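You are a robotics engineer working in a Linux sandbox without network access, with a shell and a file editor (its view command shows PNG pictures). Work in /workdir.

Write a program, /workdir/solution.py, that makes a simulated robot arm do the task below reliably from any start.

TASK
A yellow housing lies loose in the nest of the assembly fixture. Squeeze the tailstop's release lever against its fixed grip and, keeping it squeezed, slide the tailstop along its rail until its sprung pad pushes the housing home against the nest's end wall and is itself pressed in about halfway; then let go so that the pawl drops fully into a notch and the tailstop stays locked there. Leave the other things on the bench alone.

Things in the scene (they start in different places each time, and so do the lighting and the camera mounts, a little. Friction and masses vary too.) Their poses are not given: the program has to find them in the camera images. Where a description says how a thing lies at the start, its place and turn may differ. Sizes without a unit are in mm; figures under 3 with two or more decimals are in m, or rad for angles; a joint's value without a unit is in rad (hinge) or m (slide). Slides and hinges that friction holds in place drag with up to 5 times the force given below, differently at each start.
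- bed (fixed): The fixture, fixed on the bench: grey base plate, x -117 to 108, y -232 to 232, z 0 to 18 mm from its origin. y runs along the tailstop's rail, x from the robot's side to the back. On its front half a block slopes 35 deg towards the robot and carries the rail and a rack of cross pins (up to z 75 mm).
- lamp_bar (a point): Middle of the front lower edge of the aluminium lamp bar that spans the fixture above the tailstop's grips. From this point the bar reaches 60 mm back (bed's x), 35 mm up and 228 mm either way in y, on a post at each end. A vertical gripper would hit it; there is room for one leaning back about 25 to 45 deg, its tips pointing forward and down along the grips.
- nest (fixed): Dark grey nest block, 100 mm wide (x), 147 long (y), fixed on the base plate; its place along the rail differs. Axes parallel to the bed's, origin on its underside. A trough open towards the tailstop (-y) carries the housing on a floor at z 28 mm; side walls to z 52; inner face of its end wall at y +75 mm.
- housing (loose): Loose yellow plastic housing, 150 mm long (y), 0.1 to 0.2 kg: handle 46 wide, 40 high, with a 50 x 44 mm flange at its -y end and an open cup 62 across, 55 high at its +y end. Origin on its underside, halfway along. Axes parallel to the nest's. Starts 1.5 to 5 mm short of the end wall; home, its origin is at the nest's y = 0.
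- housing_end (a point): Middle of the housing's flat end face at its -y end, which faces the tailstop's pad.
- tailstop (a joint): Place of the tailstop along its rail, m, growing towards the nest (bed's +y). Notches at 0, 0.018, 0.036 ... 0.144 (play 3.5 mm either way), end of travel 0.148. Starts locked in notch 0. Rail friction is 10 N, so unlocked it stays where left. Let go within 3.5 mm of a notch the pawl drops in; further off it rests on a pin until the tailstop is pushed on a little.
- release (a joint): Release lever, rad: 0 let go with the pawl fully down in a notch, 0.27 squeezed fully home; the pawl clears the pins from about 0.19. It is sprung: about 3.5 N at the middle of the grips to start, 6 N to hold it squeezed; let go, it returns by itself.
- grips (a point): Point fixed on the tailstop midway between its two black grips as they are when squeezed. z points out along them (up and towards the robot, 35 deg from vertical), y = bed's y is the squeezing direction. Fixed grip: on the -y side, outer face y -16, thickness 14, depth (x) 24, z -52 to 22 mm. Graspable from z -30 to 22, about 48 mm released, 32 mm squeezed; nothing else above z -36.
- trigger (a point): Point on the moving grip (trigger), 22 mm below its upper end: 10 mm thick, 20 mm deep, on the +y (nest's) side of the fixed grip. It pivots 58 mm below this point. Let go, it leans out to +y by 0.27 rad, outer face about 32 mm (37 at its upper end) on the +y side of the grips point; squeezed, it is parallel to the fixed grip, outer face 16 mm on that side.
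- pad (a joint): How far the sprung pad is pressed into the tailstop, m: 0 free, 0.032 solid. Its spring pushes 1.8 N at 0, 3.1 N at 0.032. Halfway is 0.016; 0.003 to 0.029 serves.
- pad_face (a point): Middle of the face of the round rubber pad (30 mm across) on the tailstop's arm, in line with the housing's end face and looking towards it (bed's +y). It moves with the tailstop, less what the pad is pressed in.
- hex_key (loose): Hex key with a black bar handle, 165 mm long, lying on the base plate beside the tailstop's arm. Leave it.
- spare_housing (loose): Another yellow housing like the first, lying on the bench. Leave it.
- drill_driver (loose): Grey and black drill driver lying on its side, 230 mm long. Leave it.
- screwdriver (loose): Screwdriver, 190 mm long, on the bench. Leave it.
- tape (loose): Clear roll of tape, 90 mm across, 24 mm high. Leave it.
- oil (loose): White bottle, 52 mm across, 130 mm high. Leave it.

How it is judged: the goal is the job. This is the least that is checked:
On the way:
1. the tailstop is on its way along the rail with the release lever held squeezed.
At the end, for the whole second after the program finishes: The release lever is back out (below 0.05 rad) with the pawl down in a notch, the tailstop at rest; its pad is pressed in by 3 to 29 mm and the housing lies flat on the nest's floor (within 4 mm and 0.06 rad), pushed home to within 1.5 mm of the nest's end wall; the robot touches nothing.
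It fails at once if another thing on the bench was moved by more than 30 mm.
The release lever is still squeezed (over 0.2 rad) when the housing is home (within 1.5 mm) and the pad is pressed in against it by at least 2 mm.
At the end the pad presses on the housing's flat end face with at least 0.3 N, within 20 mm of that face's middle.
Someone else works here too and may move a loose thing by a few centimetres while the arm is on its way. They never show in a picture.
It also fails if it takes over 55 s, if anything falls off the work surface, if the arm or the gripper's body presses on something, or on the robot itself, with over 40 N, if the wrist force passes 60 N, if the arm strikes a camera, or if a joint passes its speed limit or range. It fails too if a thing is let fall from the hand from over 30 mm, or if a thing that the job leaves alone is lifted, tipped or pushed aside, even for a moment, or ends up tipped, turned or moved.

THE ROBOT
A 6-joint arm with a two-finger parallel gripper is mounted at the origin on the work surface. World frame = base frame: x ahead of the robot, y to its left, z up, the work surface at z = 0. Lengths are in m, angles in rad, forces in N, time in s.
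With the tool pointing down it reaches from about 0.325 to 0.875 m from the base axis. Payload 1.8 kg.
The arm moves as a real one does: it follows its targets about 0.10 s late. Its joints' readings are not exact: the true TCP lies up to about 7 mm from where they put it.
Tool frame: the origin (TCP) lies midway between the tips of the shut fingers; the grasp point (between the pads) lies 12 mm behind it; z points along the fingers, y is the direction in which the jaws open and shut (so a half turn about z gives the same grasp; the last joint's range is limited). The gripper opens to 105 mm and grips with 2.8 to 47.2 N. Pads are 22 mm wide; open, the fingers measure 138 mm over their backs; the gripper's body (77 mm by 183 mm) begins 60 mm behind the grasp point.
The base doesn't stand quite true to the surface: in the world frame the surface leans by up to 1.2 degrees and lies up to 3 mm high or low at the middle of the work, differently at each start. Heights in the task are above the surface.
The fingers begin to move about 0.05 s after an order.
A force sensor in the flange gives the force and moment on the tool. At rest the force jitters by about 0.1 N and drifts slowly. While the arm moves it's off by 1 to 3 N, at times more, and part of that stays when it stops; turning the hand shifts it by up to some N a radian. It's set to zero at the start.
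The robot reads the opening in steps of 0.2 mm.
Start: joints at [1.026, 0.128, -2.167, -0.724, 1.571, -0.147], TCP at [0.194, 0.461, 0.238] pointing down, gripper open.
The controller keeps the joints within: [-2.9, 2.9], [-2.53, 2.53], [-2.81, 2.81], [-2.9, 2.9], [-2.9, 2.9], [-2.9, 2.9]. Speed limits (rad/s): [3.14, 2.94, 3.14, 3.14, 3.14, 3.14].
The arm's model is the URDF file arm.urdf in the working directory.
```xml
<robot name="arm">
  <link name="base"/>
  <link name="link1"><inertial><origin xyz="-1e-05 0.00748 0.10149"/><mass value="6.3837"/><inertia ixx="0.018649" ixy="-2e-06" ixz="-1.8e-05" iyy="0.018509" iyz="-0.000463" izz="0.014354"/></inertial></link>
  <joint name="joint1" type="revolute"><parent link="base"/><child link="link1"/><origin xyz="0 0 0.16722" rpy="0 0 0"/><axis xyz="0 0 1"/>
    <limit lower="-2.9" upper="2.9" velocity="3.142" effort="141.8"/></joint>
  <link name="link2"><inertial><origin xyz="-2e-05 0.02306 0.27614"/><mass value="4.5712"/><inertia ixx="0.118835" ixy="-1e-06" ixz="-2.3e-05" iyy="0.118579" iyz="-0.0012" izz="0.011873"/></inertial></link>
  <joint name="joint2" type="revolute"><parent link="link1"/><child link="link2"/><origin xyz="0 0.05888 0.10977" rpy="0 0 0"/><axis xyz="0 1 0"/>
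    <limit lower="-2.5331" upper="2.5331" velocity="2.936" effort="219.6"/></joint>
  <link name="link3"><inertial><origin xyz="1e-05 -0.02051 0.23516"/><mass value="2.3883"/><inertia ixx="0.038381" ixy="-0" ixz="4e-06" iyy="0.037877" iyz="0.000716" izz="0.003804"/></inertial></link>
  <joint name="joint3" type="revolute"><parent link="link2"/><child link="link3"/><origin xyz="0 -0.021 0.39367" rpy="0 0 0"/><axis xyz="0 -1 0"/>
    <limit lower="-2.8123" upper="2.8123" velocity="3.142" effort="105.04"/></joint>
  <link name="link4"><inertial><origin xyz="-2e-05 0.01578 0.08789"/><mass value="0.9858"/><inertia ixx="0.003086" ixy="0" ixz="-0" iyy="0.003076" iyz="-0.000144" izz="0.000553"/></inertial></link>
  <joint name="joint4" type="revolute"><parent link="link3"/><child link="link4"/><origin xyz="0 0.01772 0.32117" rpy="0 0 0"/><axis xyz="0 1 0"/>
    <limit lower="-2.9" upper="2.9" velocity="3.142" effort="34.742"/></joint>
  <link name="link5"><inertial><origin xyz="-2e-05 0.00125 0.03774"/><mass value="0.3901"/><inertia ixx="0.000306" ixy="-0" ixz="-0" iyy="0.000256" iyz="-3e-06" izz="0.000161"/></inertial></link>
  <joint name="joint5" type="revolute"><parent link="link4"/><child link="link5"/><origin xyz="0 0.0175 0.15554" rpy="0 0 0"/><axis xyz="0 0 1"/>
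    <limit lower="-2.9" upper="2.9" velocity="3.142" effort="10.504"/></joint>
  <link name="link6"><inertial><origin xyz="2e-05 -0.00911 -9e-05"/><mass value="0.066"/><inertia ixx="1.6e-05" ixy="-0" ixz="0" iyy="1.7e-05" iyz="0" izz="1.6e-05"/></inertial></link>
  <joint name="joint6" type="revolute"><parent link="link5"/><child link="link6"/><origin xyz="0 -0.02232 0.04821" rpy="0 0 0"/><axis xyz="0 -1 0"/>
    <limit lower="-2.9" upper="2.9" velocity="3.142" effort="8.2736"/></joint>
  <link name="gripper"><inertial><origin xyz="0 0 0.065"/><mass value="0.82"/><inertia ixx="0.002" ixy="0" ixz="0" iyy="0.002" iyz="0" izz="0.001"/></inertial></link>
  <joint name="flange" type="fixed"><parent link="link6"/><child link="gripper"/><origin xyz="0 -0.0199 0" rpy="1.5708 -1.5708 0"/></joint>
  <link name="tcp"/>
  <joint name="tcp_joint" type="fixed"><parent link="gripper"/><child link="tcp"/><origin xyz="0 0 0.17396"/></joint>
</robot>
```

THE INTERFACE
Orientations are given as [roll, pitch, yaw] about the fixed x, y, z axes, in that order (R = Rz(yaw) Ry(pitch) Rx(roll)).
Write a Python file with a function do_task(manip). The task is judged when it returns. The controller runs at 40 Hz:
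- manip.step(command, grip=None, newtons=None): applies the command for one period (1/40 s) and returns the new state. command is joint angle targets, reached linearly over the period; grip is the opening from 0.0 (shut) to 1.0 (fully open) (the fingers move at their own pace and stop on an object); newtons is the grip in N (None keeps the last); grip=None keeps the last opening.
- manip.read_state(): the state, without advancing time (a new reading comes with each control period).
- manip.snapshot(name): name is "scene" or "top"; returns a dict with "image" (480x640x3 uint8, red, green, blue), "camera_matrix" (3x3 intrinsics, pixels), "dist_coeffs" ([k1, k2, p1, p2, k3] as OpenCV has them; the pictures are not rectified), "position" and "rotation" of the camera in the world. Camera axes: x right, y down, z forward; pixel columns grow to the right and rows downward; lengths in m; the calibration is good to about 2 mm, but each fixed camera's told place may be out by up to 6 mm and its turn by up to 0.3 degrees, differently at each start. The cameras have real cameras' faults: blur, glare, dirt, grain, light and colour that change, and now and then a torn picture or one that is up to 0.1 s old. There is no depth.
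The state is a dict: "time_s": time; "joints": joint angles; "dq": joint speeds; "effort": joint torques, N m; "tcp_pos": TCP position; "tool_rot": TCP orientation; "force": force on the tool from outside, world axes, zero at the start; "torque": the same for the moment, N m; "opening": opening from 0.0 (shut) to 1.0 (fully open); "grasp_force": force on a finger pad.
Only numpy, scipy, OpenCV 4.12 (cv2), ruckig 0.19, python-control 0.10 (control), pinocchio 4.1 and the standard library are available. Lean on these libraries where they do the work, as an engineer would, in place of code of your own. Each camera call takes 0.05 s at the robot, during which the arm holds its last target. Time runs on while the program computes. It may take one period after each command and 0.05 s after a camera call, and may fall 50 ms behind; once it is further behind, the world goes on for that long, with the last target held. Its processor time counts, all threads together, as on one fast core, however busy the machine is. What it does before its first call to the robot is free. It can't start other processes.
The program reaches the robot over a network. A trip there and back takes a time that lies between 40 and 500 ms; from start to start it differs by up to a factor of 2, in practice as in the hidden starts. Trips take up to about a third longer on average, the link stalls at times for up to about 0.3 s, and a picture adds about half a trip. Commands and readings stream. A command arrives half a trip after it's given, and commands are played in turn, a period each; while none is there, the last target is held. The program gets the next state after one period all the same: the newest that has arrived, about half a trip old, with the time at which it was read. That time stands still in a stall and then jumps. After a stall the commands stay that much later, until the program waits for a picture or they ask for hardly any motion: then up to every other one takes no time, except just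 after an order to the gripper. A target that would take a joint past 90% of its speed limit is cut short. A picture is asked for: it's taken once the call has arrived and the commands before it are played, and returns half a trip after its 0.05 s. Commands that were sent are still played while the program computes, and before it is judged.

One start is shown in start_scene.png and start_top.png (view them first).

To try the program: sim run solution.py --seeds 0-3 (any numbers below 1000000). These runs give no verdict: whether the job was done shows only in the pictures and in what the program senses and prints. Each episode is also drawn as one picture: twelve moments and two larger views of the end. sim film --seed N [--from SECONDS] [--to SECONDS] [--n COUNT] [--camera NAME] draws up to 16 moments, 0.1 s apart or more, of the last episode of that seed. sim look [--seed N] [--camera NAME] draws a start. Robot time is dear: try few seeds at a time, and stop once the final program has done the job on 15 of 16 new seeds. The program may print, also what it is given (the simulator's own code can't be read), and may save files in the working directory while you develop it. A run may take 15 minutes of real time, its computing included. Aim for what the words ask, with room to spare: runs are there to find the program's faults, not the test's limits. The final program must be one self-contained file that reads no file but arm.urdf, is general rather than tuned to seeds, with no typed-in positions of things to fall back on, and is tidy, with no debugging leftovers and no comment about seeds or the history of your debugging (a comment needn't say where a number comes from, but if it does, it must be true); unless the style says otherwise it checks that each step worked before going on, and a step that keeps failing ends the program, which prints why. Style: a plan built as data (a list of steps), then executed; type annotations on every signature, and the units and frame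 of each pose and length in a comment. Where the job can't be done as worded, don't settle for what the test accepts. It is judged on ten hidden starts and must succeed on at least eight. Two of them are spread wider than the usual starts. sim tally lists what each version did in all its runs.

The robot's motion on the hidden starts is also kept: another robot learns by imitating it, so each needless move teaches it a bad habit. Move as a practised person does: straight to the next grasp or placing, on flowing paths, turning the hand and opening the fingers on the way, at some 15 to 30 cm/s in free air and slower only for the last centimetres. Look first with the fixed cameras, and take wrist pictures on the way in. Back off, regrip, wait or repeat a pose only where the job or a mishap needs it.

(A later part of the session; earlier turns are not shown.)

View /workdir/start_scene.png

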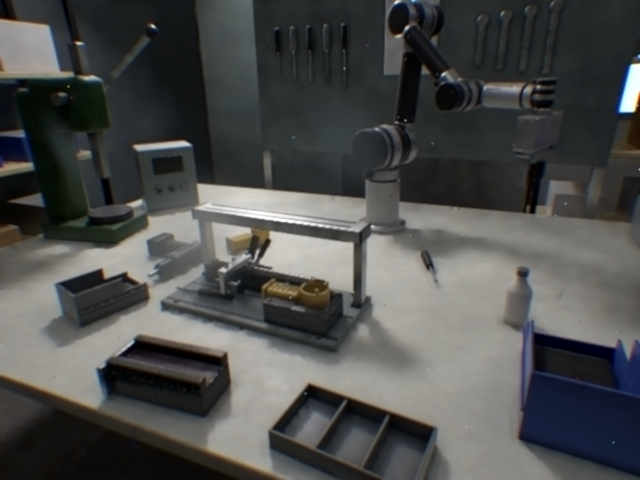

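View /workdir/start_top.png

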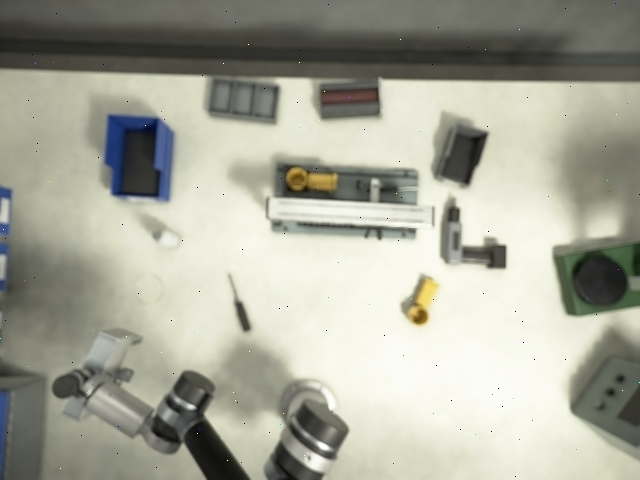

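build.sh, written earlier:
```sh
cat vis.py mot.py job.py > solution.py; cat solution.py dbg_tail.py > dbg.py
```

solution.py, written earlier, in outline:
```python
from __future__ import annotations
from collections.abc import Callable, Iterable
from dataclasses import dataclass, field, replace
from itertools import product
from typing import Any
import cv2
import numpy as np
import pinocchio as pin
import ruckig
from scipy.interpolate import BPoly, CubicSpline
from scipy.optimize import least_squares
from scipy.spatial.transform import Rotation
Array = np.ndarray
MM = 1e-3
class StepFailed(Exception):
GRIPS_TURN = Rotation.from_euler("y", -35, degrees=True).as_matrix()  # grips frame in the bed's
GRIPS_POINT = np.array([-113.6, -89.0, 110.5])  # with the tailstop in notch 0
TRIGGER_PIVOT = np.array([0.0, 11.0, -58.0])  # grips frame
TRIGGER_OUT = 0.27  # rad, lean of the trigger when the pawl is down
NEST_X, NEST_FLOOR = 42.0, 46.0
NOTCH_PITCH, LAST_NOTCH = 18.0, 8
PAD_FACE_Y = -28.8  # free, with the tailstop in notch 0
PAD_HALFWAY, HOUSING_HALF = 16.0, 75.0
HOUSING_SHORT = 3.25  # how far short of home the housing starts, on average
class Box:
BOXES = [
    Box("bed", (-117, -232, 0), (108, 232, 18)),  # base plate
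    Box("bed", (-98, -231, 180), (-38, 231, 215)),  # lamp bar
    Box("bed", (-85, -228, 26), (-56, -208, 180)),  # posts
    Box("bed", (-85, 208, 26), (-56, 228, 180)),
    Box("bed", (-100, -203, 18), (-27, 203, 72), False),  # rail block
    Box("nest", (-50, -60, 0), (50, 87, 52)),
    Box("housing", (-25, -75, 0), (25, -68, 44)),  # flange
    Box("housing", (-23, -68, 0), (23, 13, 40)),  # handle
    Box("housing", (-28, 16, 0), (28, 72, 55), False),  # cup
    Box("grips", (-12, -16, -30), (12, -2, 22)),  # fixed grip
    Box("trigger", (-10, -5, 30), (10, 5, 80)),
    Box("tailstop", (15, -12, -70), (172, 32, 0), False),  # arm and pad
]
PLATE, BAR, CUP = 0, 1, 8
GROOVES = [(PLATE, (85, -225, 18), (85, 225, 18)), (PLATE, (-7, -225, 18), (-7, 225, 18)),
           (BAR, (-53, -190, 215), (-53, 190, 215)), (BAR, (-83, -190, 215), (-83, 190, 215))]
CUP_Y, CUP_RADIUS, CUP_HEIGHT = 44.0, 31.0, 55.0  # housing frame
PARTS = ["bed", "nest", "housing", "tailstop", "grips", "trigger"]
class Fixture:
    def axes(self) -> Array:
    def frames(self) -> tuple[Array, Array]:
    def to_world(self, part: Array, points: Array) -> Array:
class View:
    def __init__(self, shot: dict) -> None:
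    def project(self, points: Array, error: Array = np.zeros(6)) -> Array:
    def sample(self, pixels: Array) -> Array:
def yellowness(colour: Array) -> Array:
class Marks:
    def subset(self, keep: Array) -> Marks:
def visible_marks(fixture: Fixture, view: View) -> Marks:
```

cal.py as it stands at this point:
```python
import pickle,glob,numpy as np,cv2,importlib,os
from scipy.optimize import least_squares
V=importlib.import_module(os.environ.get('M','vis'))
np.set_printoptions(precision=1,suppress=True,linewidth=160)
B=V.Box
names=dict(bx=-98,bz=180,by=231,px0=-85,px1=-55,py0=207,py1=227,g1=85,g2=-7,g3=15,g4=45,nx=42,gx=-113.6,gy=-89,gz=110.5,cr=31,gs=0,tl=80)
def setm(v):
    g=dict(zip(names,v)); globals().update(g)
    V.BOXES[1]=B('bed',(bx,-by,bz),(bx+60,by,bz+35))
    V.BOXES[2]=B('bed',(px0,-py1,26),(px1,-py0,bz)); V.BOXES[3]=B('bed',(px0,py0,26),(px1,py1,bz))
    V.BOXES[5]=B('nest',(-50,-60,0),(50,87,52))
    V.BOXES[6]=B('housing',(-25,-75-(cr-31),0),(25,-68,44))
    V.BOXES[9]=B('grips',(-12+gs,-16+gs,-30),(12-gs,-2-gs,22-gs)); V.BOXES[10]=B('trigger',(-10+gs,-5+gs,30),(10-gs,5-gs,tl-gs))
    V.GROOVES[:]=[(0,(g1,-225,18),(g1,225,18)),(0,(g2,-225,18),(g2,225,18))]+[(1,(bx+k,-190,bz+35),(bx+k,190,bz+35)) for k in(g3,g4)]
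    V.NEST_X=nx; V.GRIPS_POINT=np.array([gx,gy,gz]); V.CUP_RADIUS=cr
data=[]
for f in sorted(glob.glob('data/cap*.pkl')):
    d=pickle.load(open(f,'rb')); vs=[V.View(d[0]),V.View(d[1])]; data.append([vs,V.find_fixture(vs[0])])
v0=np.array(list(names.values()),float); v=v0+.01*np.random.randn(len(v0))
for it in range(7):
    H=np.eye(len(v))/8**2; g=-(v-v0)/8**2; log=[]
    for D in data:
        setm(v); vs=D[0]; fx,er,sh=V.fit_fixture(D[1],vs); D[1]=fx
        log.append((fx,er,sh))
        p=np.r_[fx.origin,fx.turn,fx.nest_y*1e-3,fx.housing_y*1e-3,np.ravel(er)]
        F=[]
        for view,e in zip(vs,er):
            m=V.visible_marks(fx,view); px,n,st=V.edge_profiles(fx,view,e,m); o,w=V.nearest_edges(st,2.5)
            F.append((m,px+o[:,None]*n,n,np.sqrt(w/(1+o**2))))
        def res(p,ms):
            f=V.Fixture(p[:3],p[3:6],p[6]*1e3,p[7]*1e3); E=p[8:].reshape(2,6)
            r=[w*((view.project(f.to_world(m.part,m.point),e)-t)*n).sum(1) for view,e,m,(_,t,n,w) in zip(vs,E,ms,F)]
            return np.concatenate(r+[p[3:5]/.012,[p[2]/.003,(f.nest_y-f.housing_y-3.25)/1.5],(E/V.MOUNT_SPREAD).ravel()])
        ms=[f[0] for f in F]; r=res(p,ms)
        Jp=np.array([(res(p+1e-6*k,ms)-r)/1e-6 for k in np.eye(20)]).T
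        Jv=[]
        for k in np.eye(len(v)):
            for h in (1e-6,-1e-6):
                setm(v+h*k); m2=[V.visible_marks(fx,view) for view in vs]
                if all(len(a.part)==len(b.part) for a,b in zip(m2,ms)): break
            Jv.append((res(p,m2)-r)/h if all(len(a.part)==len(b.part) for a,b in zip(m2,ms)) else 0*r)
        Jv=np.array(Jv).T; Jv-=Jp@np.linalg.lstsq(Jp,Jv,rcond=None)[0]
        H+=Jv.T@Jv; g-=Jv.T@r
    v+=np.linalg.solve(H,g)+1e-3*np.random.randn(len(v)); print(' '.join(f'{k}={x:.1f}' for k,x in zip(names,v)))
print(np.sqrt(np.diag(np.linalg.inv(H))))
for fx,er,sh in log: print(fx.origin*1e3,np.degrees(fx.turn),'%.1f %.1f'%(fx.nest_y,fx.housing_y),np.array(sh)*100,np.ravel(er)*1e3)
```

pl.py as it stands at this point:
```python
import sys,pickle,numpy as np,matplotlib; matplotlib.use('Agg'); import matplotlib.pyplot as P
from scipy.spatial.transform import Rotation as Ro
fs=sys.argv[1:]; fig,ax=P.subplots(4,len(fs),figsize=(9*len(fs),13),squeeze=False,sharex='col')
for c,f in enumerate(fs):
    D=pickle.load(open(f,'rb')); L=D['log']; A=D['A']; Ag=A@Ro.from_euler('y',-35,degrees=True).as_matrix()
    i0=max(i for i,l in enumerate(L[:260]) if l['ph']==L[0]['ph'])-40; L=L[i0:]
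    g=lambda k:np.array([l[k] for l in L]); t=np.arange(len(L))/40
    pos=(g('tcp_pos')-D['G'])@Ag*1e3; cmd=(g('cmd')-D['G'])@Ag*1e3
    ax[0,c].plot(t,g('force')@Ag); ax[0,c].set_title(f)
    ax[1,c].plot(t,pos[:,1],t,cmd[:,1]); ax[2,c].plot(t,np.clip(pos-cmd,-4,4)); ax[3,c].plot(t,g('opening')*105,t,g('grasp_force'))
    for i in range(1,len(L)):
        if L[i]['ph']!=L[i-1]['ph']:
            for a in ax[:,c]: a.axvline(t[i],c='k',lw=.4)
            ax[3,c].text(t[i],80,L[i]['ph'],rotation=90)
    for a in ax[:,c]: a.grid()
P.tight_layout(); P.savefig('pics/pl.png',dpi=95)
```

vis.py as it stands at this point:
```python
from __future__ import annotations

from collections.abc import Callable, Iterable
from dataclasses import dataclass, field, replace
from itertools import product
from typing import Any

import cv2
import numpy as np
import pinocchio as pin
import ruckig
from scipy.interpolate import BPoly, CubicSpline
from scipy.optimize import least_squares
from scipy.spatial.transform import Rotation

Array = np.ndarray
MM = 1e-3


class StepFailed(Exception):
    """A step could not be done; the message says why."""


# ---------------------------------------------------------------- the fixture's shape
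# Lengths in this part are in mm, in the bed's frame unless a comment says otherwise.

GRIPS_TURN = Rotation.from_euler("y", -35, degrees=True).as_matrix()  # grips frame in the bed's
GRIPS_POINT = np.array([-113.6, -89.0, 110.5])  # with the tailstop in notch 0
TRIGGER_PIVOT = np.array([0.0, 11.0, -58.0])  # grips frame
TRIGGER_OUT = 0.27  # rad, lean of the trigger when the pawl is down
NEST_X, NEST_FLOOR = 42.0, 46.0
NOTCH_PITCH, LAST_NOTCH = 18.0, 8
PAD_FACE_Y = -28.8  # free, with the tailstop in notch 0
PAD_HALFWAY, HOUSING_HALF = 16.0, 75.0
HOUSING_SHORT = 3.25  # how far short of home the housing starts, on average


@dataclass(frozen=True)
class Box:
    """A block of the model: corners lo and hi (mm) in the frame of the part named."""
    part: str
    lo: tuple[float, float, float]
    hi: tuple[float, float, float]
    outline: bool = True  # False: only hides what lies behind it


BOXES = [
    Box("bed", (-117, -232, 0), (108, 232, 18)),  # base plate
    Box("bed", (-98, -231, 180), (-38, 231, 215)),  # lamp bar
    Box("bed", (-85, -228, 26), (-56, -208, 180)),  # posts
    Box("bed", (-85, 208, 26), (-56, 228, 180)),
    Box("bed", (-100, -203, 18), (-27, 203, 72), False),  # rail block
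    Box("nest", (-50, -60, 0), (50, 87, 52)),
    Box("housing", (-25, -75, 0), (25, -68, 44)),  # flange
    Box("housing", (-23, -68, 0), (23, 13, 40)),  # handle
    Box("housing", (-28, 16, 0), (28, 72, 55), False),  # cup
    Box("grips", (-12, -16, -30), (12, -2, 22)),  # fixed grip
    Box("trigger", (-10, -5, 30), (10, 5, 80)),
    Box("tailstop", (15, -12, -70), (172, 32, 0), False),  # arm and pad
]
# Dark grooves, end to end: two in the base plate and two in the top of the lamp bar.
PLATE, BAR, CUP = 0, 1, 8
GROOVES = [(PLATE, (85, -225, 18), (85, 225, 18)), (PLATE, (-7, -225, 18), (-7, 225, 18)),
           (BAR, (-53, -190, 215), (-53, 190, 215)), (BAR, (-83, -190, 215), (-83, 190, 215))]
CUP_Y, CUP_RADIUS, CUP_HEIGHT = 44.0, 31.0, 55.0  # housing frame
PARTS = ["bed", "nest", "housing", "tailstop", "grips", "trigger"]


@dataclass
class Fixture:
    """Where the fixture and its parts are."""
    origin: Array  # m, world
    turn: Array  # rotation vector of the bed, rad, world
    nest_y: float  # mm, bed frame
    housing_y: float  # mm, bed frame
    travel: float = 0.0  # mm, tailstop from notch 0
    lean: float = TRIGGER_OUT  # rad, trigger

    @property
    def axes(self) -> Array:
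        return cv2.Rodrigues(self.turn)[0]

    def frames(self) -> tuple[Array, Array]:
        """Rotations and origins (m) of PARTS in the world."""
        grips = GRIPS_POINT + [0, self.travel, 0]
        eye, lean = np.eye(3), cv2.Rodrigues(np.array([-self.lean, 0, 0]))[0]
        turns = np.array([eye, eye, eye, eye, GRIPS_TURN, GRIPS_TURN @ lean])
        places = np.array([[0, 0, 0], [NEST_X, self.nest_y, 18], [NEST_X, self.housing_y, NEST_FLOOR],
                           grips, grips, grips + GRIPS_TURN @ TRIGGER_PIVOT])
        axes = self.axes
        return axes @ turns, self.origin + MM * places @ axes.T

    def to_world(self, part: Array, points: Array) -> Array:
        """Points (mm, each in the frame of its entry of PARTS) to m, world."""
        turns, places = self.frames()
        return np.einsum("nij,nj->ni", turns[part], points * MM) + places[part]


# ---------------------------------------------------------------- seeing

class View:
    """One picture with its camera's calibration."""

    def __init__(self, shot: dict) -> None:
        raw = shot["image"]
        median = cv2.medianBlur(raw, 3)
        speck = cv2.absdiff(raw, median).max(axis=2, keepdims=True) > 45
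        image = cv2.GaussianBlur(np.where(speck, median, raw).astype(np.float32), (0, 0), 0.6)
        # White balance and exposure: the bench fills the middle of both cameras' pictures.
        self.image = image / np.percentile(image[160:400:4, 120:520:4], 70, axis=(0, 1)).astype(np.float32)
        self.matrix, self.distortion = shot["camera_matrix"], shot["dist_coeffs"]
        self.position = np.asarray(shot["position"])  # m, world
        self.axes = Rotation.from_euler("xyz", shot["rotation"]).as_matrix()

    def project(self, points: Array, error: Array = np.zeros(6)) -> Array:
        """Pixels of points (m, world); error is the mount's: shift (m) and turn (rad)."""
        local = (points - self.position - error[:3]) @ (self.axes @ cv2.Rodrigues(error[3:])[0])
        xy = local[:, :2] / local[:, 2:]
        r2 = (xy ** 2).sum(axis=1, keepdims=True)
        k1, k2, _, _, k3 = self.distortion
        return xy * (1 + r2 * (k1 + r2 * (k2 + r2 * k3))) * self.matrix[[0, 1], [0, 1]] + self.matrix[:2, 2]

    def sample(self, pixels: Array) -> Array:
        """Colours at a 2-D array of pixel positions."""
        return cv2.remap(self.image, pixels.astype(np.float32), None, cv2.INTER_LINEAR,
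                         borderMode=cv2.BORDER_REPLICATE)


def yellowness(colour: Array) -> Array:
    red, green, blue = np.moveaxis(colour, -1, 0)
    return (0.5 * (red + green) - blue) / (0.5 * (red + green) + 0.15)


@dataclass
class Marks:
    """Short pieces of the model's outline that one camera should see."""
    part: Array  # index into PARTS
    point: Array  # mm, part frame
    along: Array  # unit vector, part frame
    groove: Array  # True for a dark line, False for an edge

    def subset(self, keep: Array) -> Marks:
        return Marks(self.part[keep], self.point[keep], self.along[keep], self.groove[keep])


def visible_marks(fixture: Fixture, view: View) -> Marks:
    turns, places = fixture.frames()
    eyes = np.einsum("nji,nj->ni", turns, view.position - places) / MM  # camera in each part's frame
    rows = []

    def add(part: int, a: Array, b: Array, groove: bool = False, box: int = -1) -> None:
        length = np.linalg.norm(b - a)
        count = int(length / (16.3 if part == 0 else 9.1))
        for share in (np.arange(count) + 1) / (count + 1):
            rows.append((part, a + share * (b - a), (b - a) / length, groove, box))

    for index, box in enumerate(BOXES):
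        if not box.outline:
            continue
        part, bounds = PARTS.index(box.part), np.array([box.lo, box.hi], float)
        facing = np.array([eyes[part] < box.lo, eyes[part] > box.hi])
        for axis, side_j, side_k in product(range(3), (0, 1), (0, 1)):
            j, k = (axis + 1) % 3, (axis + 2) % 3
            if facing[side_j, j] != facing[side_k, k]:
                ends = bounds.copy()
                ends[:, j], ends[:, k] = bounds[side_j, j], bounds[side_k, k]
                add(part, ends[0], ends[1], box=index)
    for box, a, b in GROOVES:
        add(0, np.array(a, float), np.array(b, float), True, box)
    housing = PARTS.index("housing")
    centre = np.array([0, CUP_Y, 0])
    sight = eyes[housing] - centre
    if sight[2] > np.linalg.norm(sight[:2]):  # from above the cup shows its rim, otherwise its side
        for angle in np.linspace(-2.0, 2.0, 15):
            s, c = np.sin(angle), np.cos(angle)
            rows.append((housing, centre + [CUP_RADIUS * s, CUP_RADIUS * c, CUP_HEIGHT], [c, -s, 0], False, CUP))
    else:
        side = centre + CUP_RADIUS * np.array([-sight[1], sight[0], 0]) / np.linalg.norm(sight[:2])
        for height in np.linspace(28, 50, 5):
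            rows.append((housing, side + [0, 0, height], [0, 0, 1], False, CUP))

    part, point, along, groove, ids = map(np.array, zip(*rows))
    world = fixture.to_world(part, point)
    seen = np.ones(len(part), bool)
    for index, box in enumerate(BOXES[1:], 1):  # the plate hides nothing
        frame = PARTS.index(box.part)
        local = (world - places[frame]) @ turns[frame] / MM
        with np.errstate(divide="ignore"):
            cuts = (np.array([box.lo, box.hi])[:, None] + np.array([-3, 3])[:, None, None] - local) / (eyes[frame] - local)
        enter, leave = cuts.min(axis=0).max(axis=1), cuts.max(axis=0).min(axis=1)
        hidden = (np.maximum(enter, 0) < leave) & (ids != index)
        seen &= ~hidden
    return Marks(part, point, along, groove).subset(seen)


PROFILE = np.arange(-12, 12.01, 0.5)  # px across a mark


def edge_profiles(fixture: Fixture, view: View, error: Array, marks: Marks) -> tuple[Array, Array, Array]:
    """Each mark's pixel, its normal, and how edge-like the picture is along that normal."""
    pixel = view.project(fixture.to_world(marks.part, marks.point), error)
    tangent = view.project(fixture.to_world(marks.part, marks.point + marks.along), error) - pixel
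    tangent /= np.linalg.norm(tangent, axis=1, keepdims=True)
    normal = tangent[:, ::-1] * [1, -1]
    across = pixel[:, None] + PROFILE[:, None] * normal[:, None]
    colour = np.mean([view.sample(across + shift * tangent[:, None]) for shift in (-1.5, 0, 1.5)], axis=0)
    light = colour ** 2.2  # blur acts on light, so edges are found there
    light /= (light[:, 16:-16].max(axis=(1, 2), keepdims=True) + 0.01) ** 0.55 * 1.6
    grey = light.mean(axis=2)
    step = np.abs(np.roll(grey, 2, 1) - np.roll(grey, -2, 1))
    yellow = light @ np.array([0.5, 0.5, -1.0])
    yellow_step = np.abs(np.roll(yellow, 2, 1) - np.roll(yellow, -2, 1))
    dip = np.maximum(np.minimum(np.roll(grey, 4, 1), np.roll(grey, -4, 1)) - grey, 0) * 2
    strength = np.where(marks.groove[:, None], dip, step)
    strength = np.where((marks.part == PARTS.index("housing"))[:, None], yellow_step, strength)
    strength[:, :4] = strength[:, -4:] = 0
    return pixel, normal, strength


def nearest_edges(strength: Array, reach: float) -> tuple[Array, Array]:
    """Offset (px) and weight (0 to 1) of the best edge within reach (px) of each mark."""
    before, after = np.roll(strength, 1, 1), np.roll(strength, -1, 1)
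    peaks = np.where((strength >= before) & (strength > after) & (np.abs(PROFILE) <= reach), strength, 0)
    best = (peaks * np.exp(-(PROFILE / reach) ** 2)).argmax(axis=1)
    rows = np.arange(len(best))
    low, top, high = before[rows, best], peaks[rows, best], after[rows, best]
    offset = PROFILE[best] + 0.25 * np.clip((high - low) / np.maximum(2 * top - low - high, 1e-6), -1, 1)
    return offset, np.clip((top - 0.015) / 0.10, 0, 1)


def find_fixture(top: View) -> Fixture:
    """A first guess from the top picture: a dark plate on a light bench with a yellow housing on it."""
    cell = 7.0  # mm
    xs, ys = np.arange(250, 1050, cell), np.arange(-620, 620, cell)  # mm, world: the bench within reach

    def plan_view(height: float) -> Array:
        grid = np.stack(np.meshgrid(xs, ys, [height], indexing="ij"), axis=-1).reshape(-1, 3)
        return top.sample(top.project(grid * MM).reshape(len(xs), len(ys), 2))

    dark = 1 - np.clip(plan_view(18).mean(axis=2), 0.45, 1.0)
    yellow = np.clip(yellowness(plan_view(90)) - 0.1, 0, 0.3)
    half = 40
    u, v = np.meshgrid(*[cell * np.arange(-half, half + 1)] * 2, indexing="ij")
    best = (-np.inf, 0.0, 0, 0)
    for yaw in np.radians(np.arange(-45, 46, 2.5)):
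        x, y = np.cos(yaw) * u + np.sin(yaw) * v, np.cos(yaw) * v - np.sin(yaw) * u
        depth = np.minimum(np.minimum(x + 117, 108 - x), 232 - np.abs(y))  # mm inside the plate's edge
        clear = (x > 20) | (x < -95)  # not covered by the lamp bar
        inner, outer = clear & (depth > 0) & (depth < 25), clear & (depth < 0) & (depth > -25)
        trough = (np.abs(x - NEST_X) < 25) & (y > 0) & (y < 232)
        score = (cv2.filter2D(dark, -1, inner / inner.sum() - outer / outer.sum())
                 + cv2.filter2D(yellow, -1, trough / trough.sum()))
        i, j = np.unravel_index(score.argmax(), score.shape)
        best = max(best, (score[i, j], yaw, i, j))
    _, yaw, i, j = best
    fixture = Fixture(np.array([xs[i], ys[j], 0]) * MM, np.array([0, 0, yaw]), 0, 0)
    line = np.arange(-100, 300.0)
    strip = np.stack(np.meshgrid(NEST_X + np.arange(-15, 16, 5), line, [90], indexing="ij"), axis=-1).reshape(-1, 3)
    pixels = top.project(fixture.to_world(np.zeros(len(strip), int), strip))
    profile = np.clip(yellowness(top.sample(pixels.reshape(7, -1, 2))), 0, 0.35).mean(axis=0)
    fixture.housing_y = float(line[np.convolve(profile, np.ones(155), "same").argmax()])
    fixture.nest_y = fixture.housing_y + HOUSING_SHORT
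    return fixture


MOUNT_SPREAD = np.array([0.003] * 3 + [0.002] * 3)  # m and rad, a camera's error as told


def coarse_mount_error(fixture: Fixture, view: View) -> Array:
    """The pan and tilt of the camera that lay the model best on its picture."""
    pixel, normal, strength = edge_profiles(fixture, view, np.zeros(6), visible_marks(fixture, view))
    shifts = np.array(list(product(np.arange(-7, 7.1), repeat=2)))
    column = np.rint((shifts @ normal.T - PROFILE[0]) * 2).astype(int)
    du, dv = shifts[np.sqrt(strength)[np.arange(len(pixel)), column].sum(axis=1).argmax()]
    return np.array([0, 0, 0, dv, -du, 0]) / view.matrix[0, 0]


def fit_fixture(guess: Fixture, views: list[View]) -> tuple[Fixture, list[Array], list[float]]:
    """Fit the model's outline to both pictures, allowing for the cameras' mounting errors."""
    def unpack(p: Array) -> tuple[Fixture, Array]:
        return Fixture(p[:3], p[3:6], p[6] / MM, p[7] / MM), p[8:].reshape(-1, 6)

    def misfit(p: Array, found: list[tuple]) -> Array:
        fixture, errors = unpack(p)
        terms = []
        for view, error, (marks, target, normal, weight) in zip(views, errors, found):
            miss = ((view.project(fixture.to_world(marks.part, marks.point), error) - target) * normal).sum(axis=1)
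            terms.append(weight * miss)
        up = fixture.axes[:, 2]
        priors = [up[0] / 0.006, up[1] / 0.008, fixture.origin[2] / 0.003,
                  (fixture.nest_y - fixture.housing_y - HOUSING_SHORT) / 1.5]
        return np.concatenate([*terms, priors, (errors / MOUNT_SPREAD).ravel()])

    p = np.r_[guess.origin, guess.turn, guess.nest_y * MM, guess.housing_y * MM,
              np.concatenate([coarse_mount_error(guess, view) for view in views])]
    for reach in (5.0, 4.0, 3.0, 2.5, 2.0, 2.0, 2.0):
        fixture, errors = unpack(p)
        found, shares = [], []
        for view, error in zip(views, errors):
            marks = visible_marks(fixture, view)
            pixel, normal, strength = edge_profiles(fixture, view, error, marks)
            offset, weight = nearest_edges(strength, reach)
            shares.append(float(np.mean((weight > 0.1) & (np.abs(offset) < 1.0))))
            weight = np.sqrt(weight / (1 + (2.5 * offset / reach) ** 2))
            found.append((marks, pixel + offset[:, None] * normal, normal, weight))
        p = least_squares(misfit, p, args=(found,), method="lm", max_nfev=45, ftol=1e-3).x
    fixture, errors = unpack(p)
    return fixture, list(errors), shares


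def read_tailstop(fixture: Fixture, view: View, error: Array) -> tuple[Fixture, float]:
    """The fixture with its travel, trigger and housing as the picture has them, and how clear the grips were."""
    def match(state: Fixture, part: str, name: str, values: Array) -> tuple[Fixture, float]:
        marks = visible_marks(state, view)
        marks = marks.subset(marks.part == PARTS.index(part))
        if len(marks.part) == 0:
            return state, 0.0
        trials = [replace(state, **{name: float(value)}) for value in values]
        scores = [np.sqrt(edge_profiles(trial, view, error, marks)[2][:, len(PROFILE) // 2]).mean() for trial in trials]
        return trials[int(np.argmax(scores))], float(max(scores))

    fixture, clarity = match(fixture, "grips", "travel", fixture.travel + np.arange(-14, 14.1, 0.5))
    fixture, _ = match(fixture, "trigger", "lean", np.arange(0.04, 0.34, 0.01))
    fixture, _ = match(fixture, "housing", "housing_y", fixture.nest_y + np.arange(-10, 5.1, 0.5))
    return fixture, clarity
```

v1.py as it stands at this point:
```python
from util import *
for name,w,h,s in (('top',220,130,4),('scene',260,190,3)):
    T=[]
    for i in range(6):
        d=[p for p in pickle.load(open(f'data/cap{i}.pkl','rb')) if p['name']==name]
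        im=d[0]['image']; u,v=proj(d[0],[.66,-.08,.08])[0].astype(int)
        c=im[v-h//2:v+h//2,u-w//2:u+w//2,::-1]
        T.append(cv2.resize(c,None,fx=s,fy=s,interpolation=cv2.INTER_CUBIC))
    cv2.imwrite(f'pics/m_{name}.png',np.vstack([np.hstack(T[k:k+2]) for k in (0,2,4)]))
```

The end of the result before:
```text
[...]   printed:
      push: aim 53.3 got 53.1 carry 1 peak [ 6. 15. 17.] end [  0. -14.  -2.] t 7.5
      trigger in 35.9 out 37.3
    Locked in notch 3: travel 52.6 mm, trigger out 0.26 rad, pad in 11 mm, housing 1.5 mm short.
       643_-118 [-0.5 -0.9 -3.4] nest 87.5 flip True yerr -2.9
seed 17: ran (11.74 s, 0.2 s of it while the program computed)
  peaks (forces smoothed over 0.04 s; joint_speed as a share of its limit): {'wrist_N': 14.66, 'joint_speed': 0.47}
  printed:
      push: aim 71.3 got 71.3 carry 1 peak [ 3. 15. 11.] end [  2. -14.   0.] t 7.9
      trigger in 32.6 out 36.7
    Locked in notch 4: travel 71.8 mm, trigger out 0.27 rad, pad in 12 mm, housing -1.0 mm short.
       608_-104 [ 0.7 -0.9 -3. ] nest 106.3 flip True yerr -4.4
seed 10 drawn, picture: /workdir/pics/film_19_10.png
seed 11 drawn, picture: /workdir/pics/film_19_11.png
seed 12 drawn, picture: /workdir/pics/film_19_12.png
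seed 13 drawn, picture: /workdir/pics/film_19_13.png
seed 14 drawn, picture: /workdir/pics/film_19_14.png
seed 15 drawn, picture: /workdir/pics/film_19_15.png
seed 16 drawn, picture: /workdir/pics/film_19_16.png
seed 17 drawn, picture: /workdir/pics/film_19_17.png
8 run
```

```bash
cd /workdir; python3 - <<'E'
s=open('cal.py').read()
s=s.replace("tl=80)","tl=80,ex0=0,ex1=0,ey=0,nw=0)").replace("    V.BOXES[1]=","    V.BOXES[0]=B('bed',(-117-ex0,-232-ey,0),(108+ex1,232+ey,18))\n    V.BOXES[1]=")
s=s.replace("(-50,-60,0),(50,87,52)","(-50-nw,-60-nw,0),(50+nw,87+nw,52)")
s=s.replace("sorted(glob.glob('data/cap*.pkl')):\n    d=pickle.load(open(f,'rb'));","sorted(glob.glob('data/cap[0-3].pkl')+glob.glob('data/run*.pkl')):\n    d=pickle.load(open(f,'rb')); d=d['shots'] if isinstance(d,dict) else d;")
s=s.replace("cap[0-3]","cap[1-3]").replace("p[3:5]/.012","p[3:5]/.006").replace("range(7)","range(5)")
open('cal.py','w').write(s)
E
python3 cal.py
cat > step.py <<'E'
import sys,pickle,glob,numpy as np,matplotlib; matplotlib.use('Agg'); import matplotlib.pyplot as P
import solution as V
fs=sys.argv[1:]; fig,ax=P.subplots((len(fs)+2)//3,3,figsize=(18,1.1*len(fs)+2)); 
for f,a in zip(fs,ax.ravel()):
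    D=pickle.load(open(f,'rb')); L=D['log']; Y=D['A'][:,1]
    k=min(i for i,l in enumerate(L) if l['ph']=='open_hand'); L=[l for l in L[:k] if l['ph']=='push']
    y=np.array([l['tcp_pos']@Y for l in L])*1e3; F=np.array([l['force']@Y for l in L]); fy=np.array([l['grasp_force'] for l in L])
    vs=[V.View(x) for x in D['shots'][:2]]; fx,er,sh=V.fit_fixture(V.find_fixture(vs[0]),vs)
    sq=[l for l in D['log'][:k] if l['ph']=='squeeze'][-1]; f0=[l for l in D['log'] if l['ph']=='reach'][-1]['force']
    y0=sq['tcp_pos']@Y*1e3+(1 if (sq['force']-f0)@Y>4.5 else -1)*(sq['opening']*105-31.9)/2
    pad=y-y0+V.PAD_FACE_Y-fx.nest_y+75
    a.plot(pad,-F,'.-'); a.axvline(0,c='r'); a.axvline(fx.housing_y-fx.nest_y,c='g'); a.set_xlim(-25,28); a.set_ylim(-F[-1]-4,-F[-1]+1); a.set_title(f+' %.1f'%fx.nest_y); a.grid()
P.tight_layout(); P.savefig('pics/pl.png',dpi=90)
E
python3 step.py data/run*.pkl
```

View /workdir/pics/pl.png

```text
bx=-99.6 bz=179.4 by=232.7 px0=-86.1 px1=-56.9 py0=207.9 py1=229.2 g1=84.6 g2=-7.1 g3=15.1 g4=45.1 nx=42.0 gx=-114.6 gy=-89.4 gz=109.6 cr=30.9 gs=0.7 tl=80.6 ex0=2.5 ex1=1.0 ey=1.3 nw=0.5
bx=-99.5 bz=178.9 by=233.1 px0=-85.6 px1=-57.0 py0=207.9 py1=229.7 g1=85.1 g2=-5.9 g3=15.3 g4=45.3 nx=42.8 gx=-114.6 gy=-89.5 gz=109.0 cr=30.8 gs=0.9 tl=80.7 ex0=2.8 ex1=1.9 ey=1.5 nw=0.7
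bx=-98.9 bz=178.7 by=233.1 px0=-84.9 px1=-56.4 py0=207.8 py1=229.8 g1=86.0 g2=-4.9 g3=15.4 g4=45.4 nx=43.7 gx=-113.9 gy=-89.5 gz=108.8 cr=30.8 gs=0.9 tl=80.8 ex0=2.4 ex1=2.8 ey=1.5 nw=0.8
bx=-99.7 bz=178.6 by=233.1 px0=-85.6 px1=-57.2 py0=207.8 py1=229.8 g1=85.3 g2=-5.5 g3=15.5 g4=45.5 nx=42.9 gx=-114.6 gy=-89.5 gz=108.7 cr=30.7 gs=0.9 tl=80.8 ex0=3.3 ex1=2.2 ey=1.5 nw=0.8
bx=-99.3 bz=178.5 by=233.1 px0=-85.2 px1=-56.8 py0=207.8 py1=229.8 g1=85.7 g2=-5.0 g3=15.5 g4=45.5 nx=43.4 gx=-114.2 gy=-89.4 gz=108.7 cr=30.7 gs=0.9 tl=80.7 ex0=2.9 ex1=2.6 ey=1.5 nw=0.9
[0.6 0.3 0.3 0.9 0.8 0.3 0.3 0.6 0.7 0.2 0.2 0.6 0.7 0.3 0.5 0.2 0.1 0.9 0.6 0.6 0.2 0.2]
[ 630.3 -114.1   -5.7] [ 0.9 -0.8 -9.2] 126.7 124.2 [78.3 83.2] [-5.8 -1.5  0.3 -4.   0.7  0.6  5.8  1.5  5.4  2.1 -1.3  0.6]
[581.9 170.1  -6.1] [ 0.3 -0.  10.2] 108.7 105.4 [78.8 76.6] [-1.3 -3.8  1.8 -0.1  1.6  0.1  1.3  3.8  4.3  1.7  1.4  0.1]
[574.1  32.2   1.5] [  0.5  -0.4 -11.2] 138.7 136.1 [63.8 77.6] [-5.3 -1.5 -0.3 -3.3  0.1 -0.4  5.3  1.5 -1.2 -0.8 -0.3  1.1]
[549.2 186.9  -4.9] [-0.5 -1.4 -7.4] 99.6 96.5 [70.2 77.6] [-2.7 -1.  -0.3 -3.5  0.7 -0.7  2.7  1.   5.2  1.6  1.  -1.1]
[553.3  -8.3  -4. ] [ 0.1 -1.2  2.1] 109.3 106.0 [66.9 79.9] [-3.4 -0.3  0.6 -2.7 -0.3 -0.7  3.4  0.3  3.5  2.3  0.3  0.2]
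[558.7 129.7  -3.9] [  0.8  -0.5 -10.2] 94.5 91.7 [60.4 72.8] [-4.7 -1.3 -1.5 -2.7  1.3 -0.9  4.7  1.3  5.4  2.2  0.8 -0.1]
[597.3 160.4  -3.9] [-0.5 -0.7 -3.4] 94.2 90.5 [57.1 74.1] [-0.8 -1.5  0.3 -1.3  0.7  0.   0.8  1.5  3.6  1.2  0.8 -0.7]
[ 600.8 -122.7   -4.7] [ 0.5  0.  -8.2] 94.0 91.4 [77.2 84.8] [-3.6  0.2  1.8 -1.2  0.2 -1.2  3.6 -0.2  3.   1.2  0.3  0.5]
[ 607.5 -105.1   -3.9] [ 0.8 -0.9 -3. ] 106.6 103.3 [76.7 70.8] [ 1.5 -3.3  2.1 -0.6  1.9 -0.  -1.5  3.3  1.7  1.2  1.5  0.7]
[ 615.  -130.5   -2.5] [-0.5 -0.4  9.1] 115.1 111.7 [65.2 68. ] [-3.7 -3.2 -2.2 -1.7  2.1  1.   3.7  3.2  4.7  2.   0.3 -1.4]
[ 642.  -119.2   -3.8] [-0.4 -0.5 -3.3] 87.9 84.1 [70.7 80.6] [-0.6  1.7 -0.5 -1.2 -1.2  0.3  0.6 -1.7  4.3  1.8 -1.2  0.1]
[658.6  14.5  -4.5] [ 0.1 -0.1 -5.6] 141.4 138.2 [68.4 78.3] [-4.9 -1.3  1.6 -2.5  0.4  0.7  4.9  1.3  2.9  0.5 -1.   0.1]
[661.5 -35.1  -2. ] [-0.  -0.  -9.6] 106.8 103.1 [81.7 71.5] [-1.3 -1.2  3.7 -0.3  0.1 -0.5  1.3  1.2 -1.7 -0.9  0.6  0.5]
[677.8  -8.3  -4.4] [ 0.8 -0.7 -5. ] 108.3 107.7 [73.3 73.5] [-1.  -1.4  4.8 -1.1  0.7 -1.   1.   1.4 -0.4 -0.   1.1  1. ]
```

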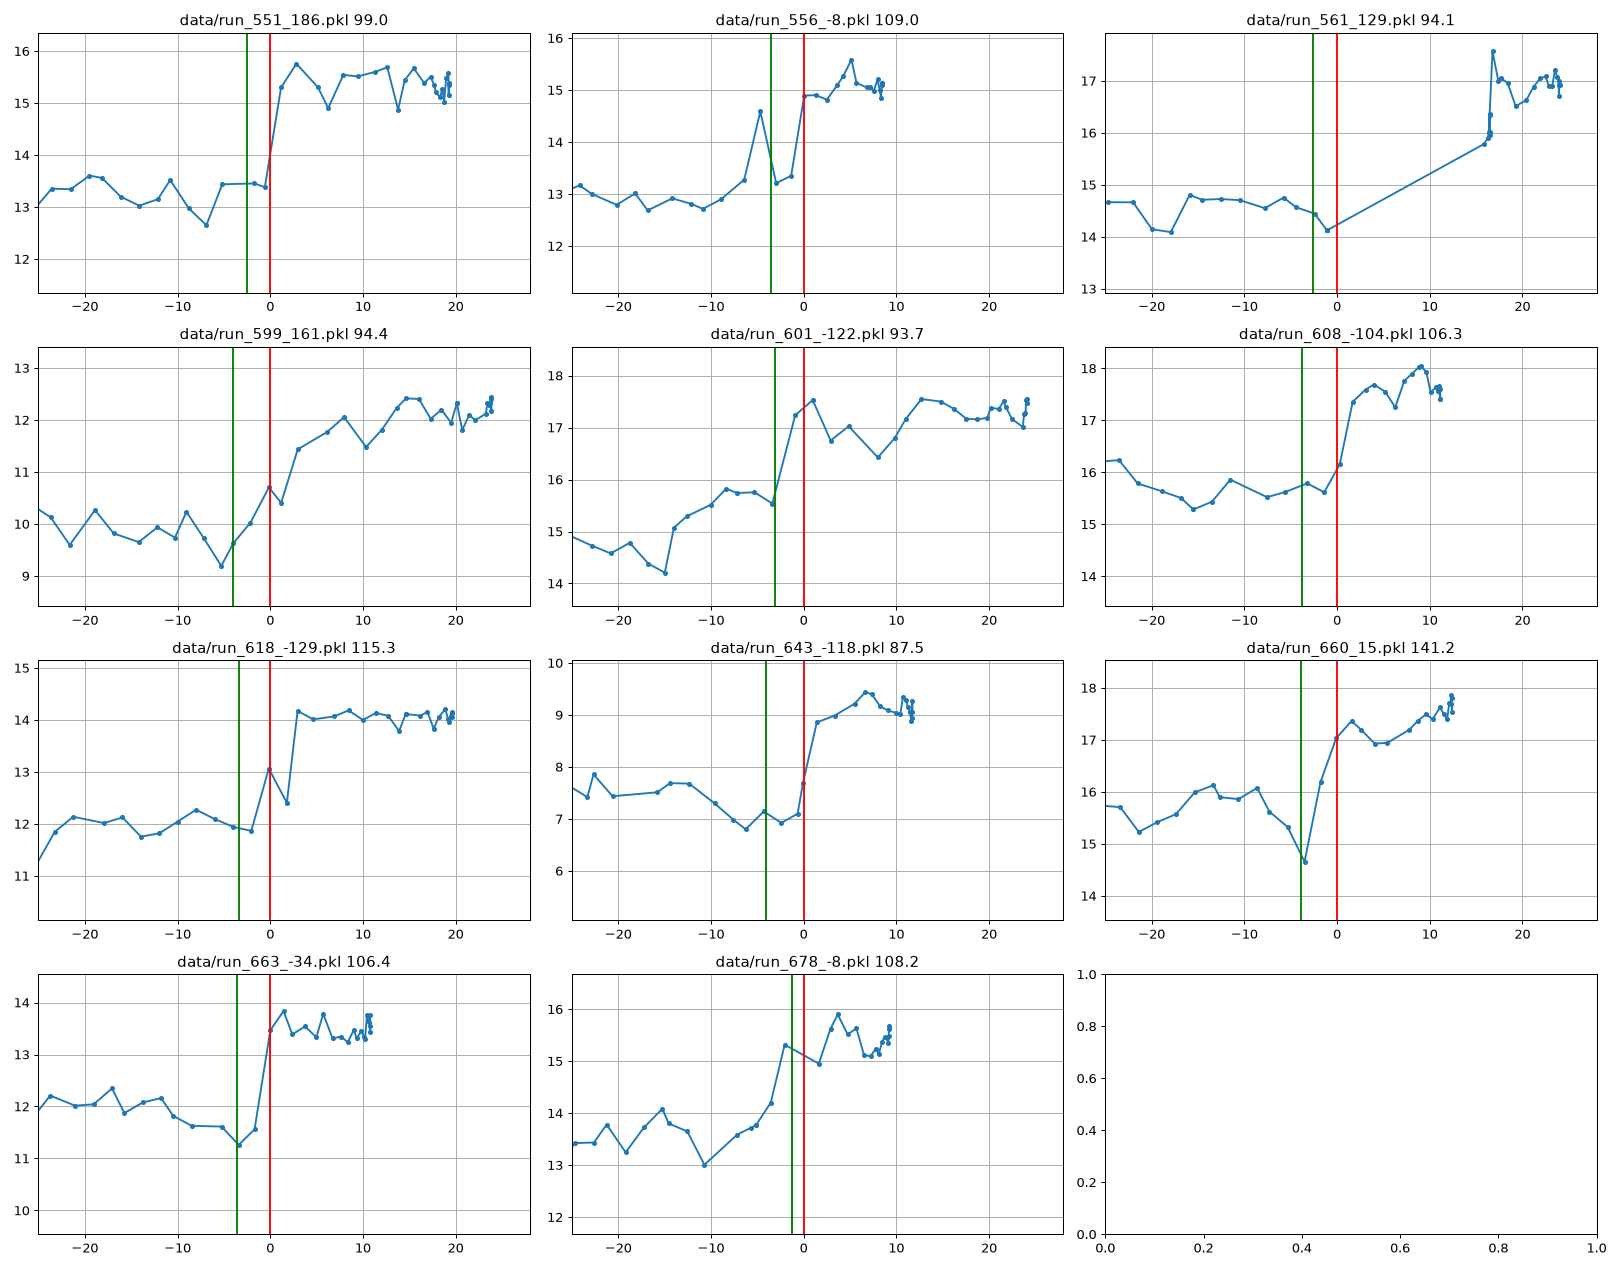

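```bash
cd /workdir; python3 - <<'E'
s=open('vis.py').read()
s=s.replace("[-113.6, -89.0, 110.5]","[-114.6, -89.4, 109.6]").replace("(-98, -231, 180), (-38, 231, 215)","(-100, -232, 180), (-40, 232, 215)")
s=s.replace("(-85, -228, 26), (-56, -208, 180)","(-86, -229, 26), (-57, -208, 180)").replace("(-85, 208, 26), (-56, 228, 180)","(-86, 208, 26), (-57, 229, 180)")
s=s.replace("(-53, ","(-55, ").replace("(-83, ","(-85, ").replace("(-7, ","(-6.5, ")
open('vis.py','w').write(s)
E
sh build.sh; cat > t2.py <<'E'
import pickle,glob,numpy as np,cv2,solution as V
from dataclasses import replace
np.set_printoptions(precision=1,suppress=True,linewidth=170)
for i in range(6):
    d=pickle.load(open(f'data/cap{i}.pkl','rb'))
    for c in (0,1):
        I=[cv2.GaussianBlur(d[k]['image'].mean(2),(0,0),1) for k in(c,c+2,c+4)]
        print(i,c,[round(float(np.abs(I[a]-I[b]).mean(1).max()),1) for a,b in((0,1),(1,2))],end=' ')
print()
for f in sorted(glob.glob('data/run*.pkl')):
    D=pickle.load(open(f,'rb')); vs=[V.View(x) for x in D['shots'][:2]]; fx,er,sh=V.fit_fixture(V.find_fixture(vs[0]),vs)
    ys=np.arange(-10,46.); sc=np.zeros(len(ys))
    for v,e in zip(vs,er):
        m=V.visible_marks(fx,v); m=m.subset((m.part==1)&(np.abs(m.along[:,1])<.5))
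        sc+=[np.sqrt(V.edge_profiles(replace(fx,nest_y=fx.nest_y+y),v,e,m)[2][:,24]).sum() for y in ys]
    seen,cl=V.read_tailstop(replace(fx,travel=round((fx.nest_y-30.2)/18)*18.),V.View(D['shots'][-1]),er[1])
    print(f,(fx.frames()[1][4]-D['G'])*1e3,np.degrees(fx.turn),'%.1f'%(fx.nest_y-D['nest']),np.array(sh)*100,'scan',ys[sc.argmax()],'%.2f'%(sc[np.abs(ys)>7].max()/sc.max()),'| %.1f %.2f %.1f cl %.2f'%(seen.travel,seen.lean,seen.nest_y-seen.housing_y,cl))
E
python3 t2.py
cat > t3.py <<'E'
import pickle,glob,numpy as np,cv2,solution as V
from multiprocessing import Pool
np.set_printoptions(precision=1,suppress=True,linewidth=170)
def one(f):
    cv2.setNumThreads(1); rng=np.random.default_rng(abs(hash(f))%1000); out=[]
    D=pickle.load(open(f,'rb')); S=D['shots'][:2]; vs=[V.View(x) for x in S]; f0,er,sh=V.fit_fixture(V.find_fixture(vs[0]),vs)
    for kind in('tear0','tear1','dirt','dirt','bright','dark','mount'):
        T=[]
        for c,(s,v) in enumerate(zip(S,vs)):
            im=s['image'].astype(np.float32); u,w=v.project(f0.origin[None]+[0,0,.06])[0]; s=dict(s)
            if kind==f'tear{c}': r=int(w+rng.uniform(-30,30)); im[r:]=np.roll(im[r:],rng.choice([-1,1])*rng.integers(3,15),1)
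            if kind=='dirt':
                Y,X=np.mgrid[:480,:640]; a=.75*np.exp(-((X-u-rng.uniform(-60,60))**2+(Y-w-rng.uniform(-25,25))**2)/(2*rng.uniform(10,25)**2))[...,None]; im=im*(1-a)+a*rng.choice([60,250])
            if kind=='bright': im*=1.4*rng.uniform(.9,1.1,3)
            if kind=='dark': im=cv2.GaussianBlur(im,(0,0),1)*.5*rng.uniform(.85,1.15,3)+rng.normal(0,5,im.shape)
            if kind=='mount': s['position']=s['position']+rng.uniform(-.004,.004,3); s['rotation']=s['rotation']+rng.uniform(-.004,.004,3)
            s['image']=np.clip(im,0,255).astype(np.uint8); T.append(V.View(s))
        fx,e,sh=V.fit_fixture(V.find_fixture(T[0]),T); dG=(fx.frames()[1][4]-f0.frames()[1][4])*1e3
        out.append((kind,f[9:-4],dG,round(float(fx.nest_y-f0.nest_y),1),np.array(sh)*100))
    return out
R=sum(Pool(4).map(one,sorted(glob.glob('data/run*.pkl'))),[])
for k in dict.fromkeys(r[0] for r in R):
    Q=[r for r in R if r[0]==k]; print(k,'max dG',np.abs([r[2] for r in Q]).max(0),'nest',max(abs(r[3]) for r in Q),'min share',np.min([r[4] for r in Q],0))
for r in R:
    if abs(r[3])>1.5 or abs(r[2]).max()>5: print(r)
E
OMP_NUM_THREADS=1 python3 t3.py
```

```text
0 0 [14.7, 14.9] 0 1 [19.2, 10.1] 1 0 [38.2, 40.7] 1 1 [11.1, 5.8] 2 0 [11.8, 0.3] 2 1 [3.9, 4.5] 3 0 [12.6, 0.2] 3 1 [28.7, 32.2] 4 0 [6.3, 5.8] 4 1 [8.6, 14.1] 5 0 [0.2, 0.2] 5 1 [5.5, 7.1] 
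data/run_551_186.pkl [-1.  -0.2 -1.1] [-0.6 -1.5 -7.4] -0.1 [63.9 83.3] scan -2.0 0.91 | 70.5 0.27 0.0 cl 0.52
data/run_556_-8.pkl [-1.1 -0.9 -1.1] [ 0.  -1.5  2.1] 0.4 [71.1 84.3] scan 0.0 0.81 | 71.5 0.27 -1.0 cl 0.53
data/run_561_129.pkl [-1.  -0.3 -1.4] [  0.6  -0.7 -10.3] 0.0 [56.2 74.1] scan 36.0 1.00 | 71.0 0.27 1.0 cl 0.59
data/run_599_161.pkl [-0.9 -0.8 -1.5] [-0.5 -1.  -3.5] 0.2 [56.5 78.4] scan 0.0 0.73 | 70.0 0.27 -1.0 cl 0.51
data/run_601_-122.pkl [-0.6 -0.9 -1.3] [ 0.3  0.1 -8.1] 0.2 [68.2 82. ] scan 0.0 0.88 | 73.0 0.26 -0.5 cl 0.60
data/run_608_-104.pkl [-0.5 -1.  -1.3] [ 0.6 -0.6 -2.9] 0.1 [75.4 67.9] scan 1.0 0.85 | 71.5 0.27 -1.0 cl 0.56
data/run_618_-129.pkl [-0.3 -1.1 -0.1] [-0.5 -0.6  8.9] 0.1 [58.2 67.8] scan 32.0 1.00 | 87.5 0.28 0.0 cl 0.51
data/run_643_-118.pkl [-1.  -1.1 -1.2] [-0.5 -0.5 -3.4] 0.2 [67.2 79.1] scan 1.0 0.76 | 52.5 0.26 2.0 cl 0.61
data/run_660_15.pkl [-0.9  0.1 -0.5] [-0.1 -0.1 -5.6] -0.5 [60.1 77.2] scan -1.0 0.73 | 107.0 0.26 2.5 cl 0.62
data/run_663_-34.pkl [-1.2 -1.2 -1.4] [-0.1  0.  -9.5] 0.3 [74.  75.4] scan 0.0 0.86 | 71.5 0.27 0.5 cl 0.63
data/run_678_-8.pkl [-0.1 -0.7 -1. ] [ 0.7 -0.6 -5. ] 0.1 [74.6 71. ] scan 0.0 0.90 | 58.0 0.25 1.5 cl 0.31
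tear0 max dG [ 2.  21.8  1.9] nest 20.9 min share [52.5 60.5]
tear1 max dG [11.4  9.1  2. ] nest 19.8 min share [51.4 45. ]
dirt max dG [0.3 0.3 0.4] nest 0.4 min share [48.6 66.2]
bright max dG [169.  386.    6.9] nest 187.7 min share [6.5 9.9]
dark max dG [2.  1.2 1.4] nest 8.5 min share [49.8 59.5]
mount max dG [5.  8.9 1.8] nest 11.8 min share [55.6 66. ]
('tear1', '551_186', array([ 2.2, -0.3,  1.3]), -4.4, array([63.6, 76.6]))
('tear0', '556_-8', array([ -1.7, -21.8,  -0.5]), 20.9, array([61.4, 60.5]))
('tear1', '556_-8', array([-9.7, -9.1, -1.3]), 10.8, array([60.4, 46.4]))
('bright', '556_-8', array([-1.2, -3.8,  2.9]), 3.5, array([60.7, 67.1]))
('mount', '556_-8', array([ 2.7, -8.9, -0.2]), 11.8, array([62.8, 76.6]))
('tear1', '561_129', array([11.4,  1.5,  2. ]), -3.5, array([54.6, 47.7]))
('tear1', '599_161', array([7.1, 2.6, 1.4]), -19.8, array([51.4, 65.5]))
('bright', '599_161', array([169. , 386. ,   6.9]), -187.7, array([6.5, 9.9]))
('dark', '599_161', array([ 1. , -0.3,  1.3]), -8.5, array([49.8, 59.5]))
('mount', '599_161', array([ 5. , -0.3, -1.3]), -4.2, array([55.6, 70. ]))
('tear1', '601_-122', array([9.4, 3.5, 1.9]), -0.9, array([72.5, 52.9]))
('tear0', '608_-104', array([-0.3, 10.6, -0.5]), -0.1, array([58.4, 67.6]))
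('tear1', '608_-104', array([-2.2,  7.8, -0. ]), -0.4, array([75.5, 57.9]))
('tear0', '618_-129', array([  0.3, -17.7,   0.4]), -0.2, array([52.5, 70.6]))
('tear1', '660_15', array([-5.2,  8.3, -0.6]), -0.8, array([62.8, 59.7]))
('tear0', '678_-8', array([-0.6, 10.3,  0.8]), 0.8, array([69.1, 68. ]))
('tear1', '678_-8', array([2.7, 0.7, 0.2]), 1.6, array([74.1, 45. ]))
```

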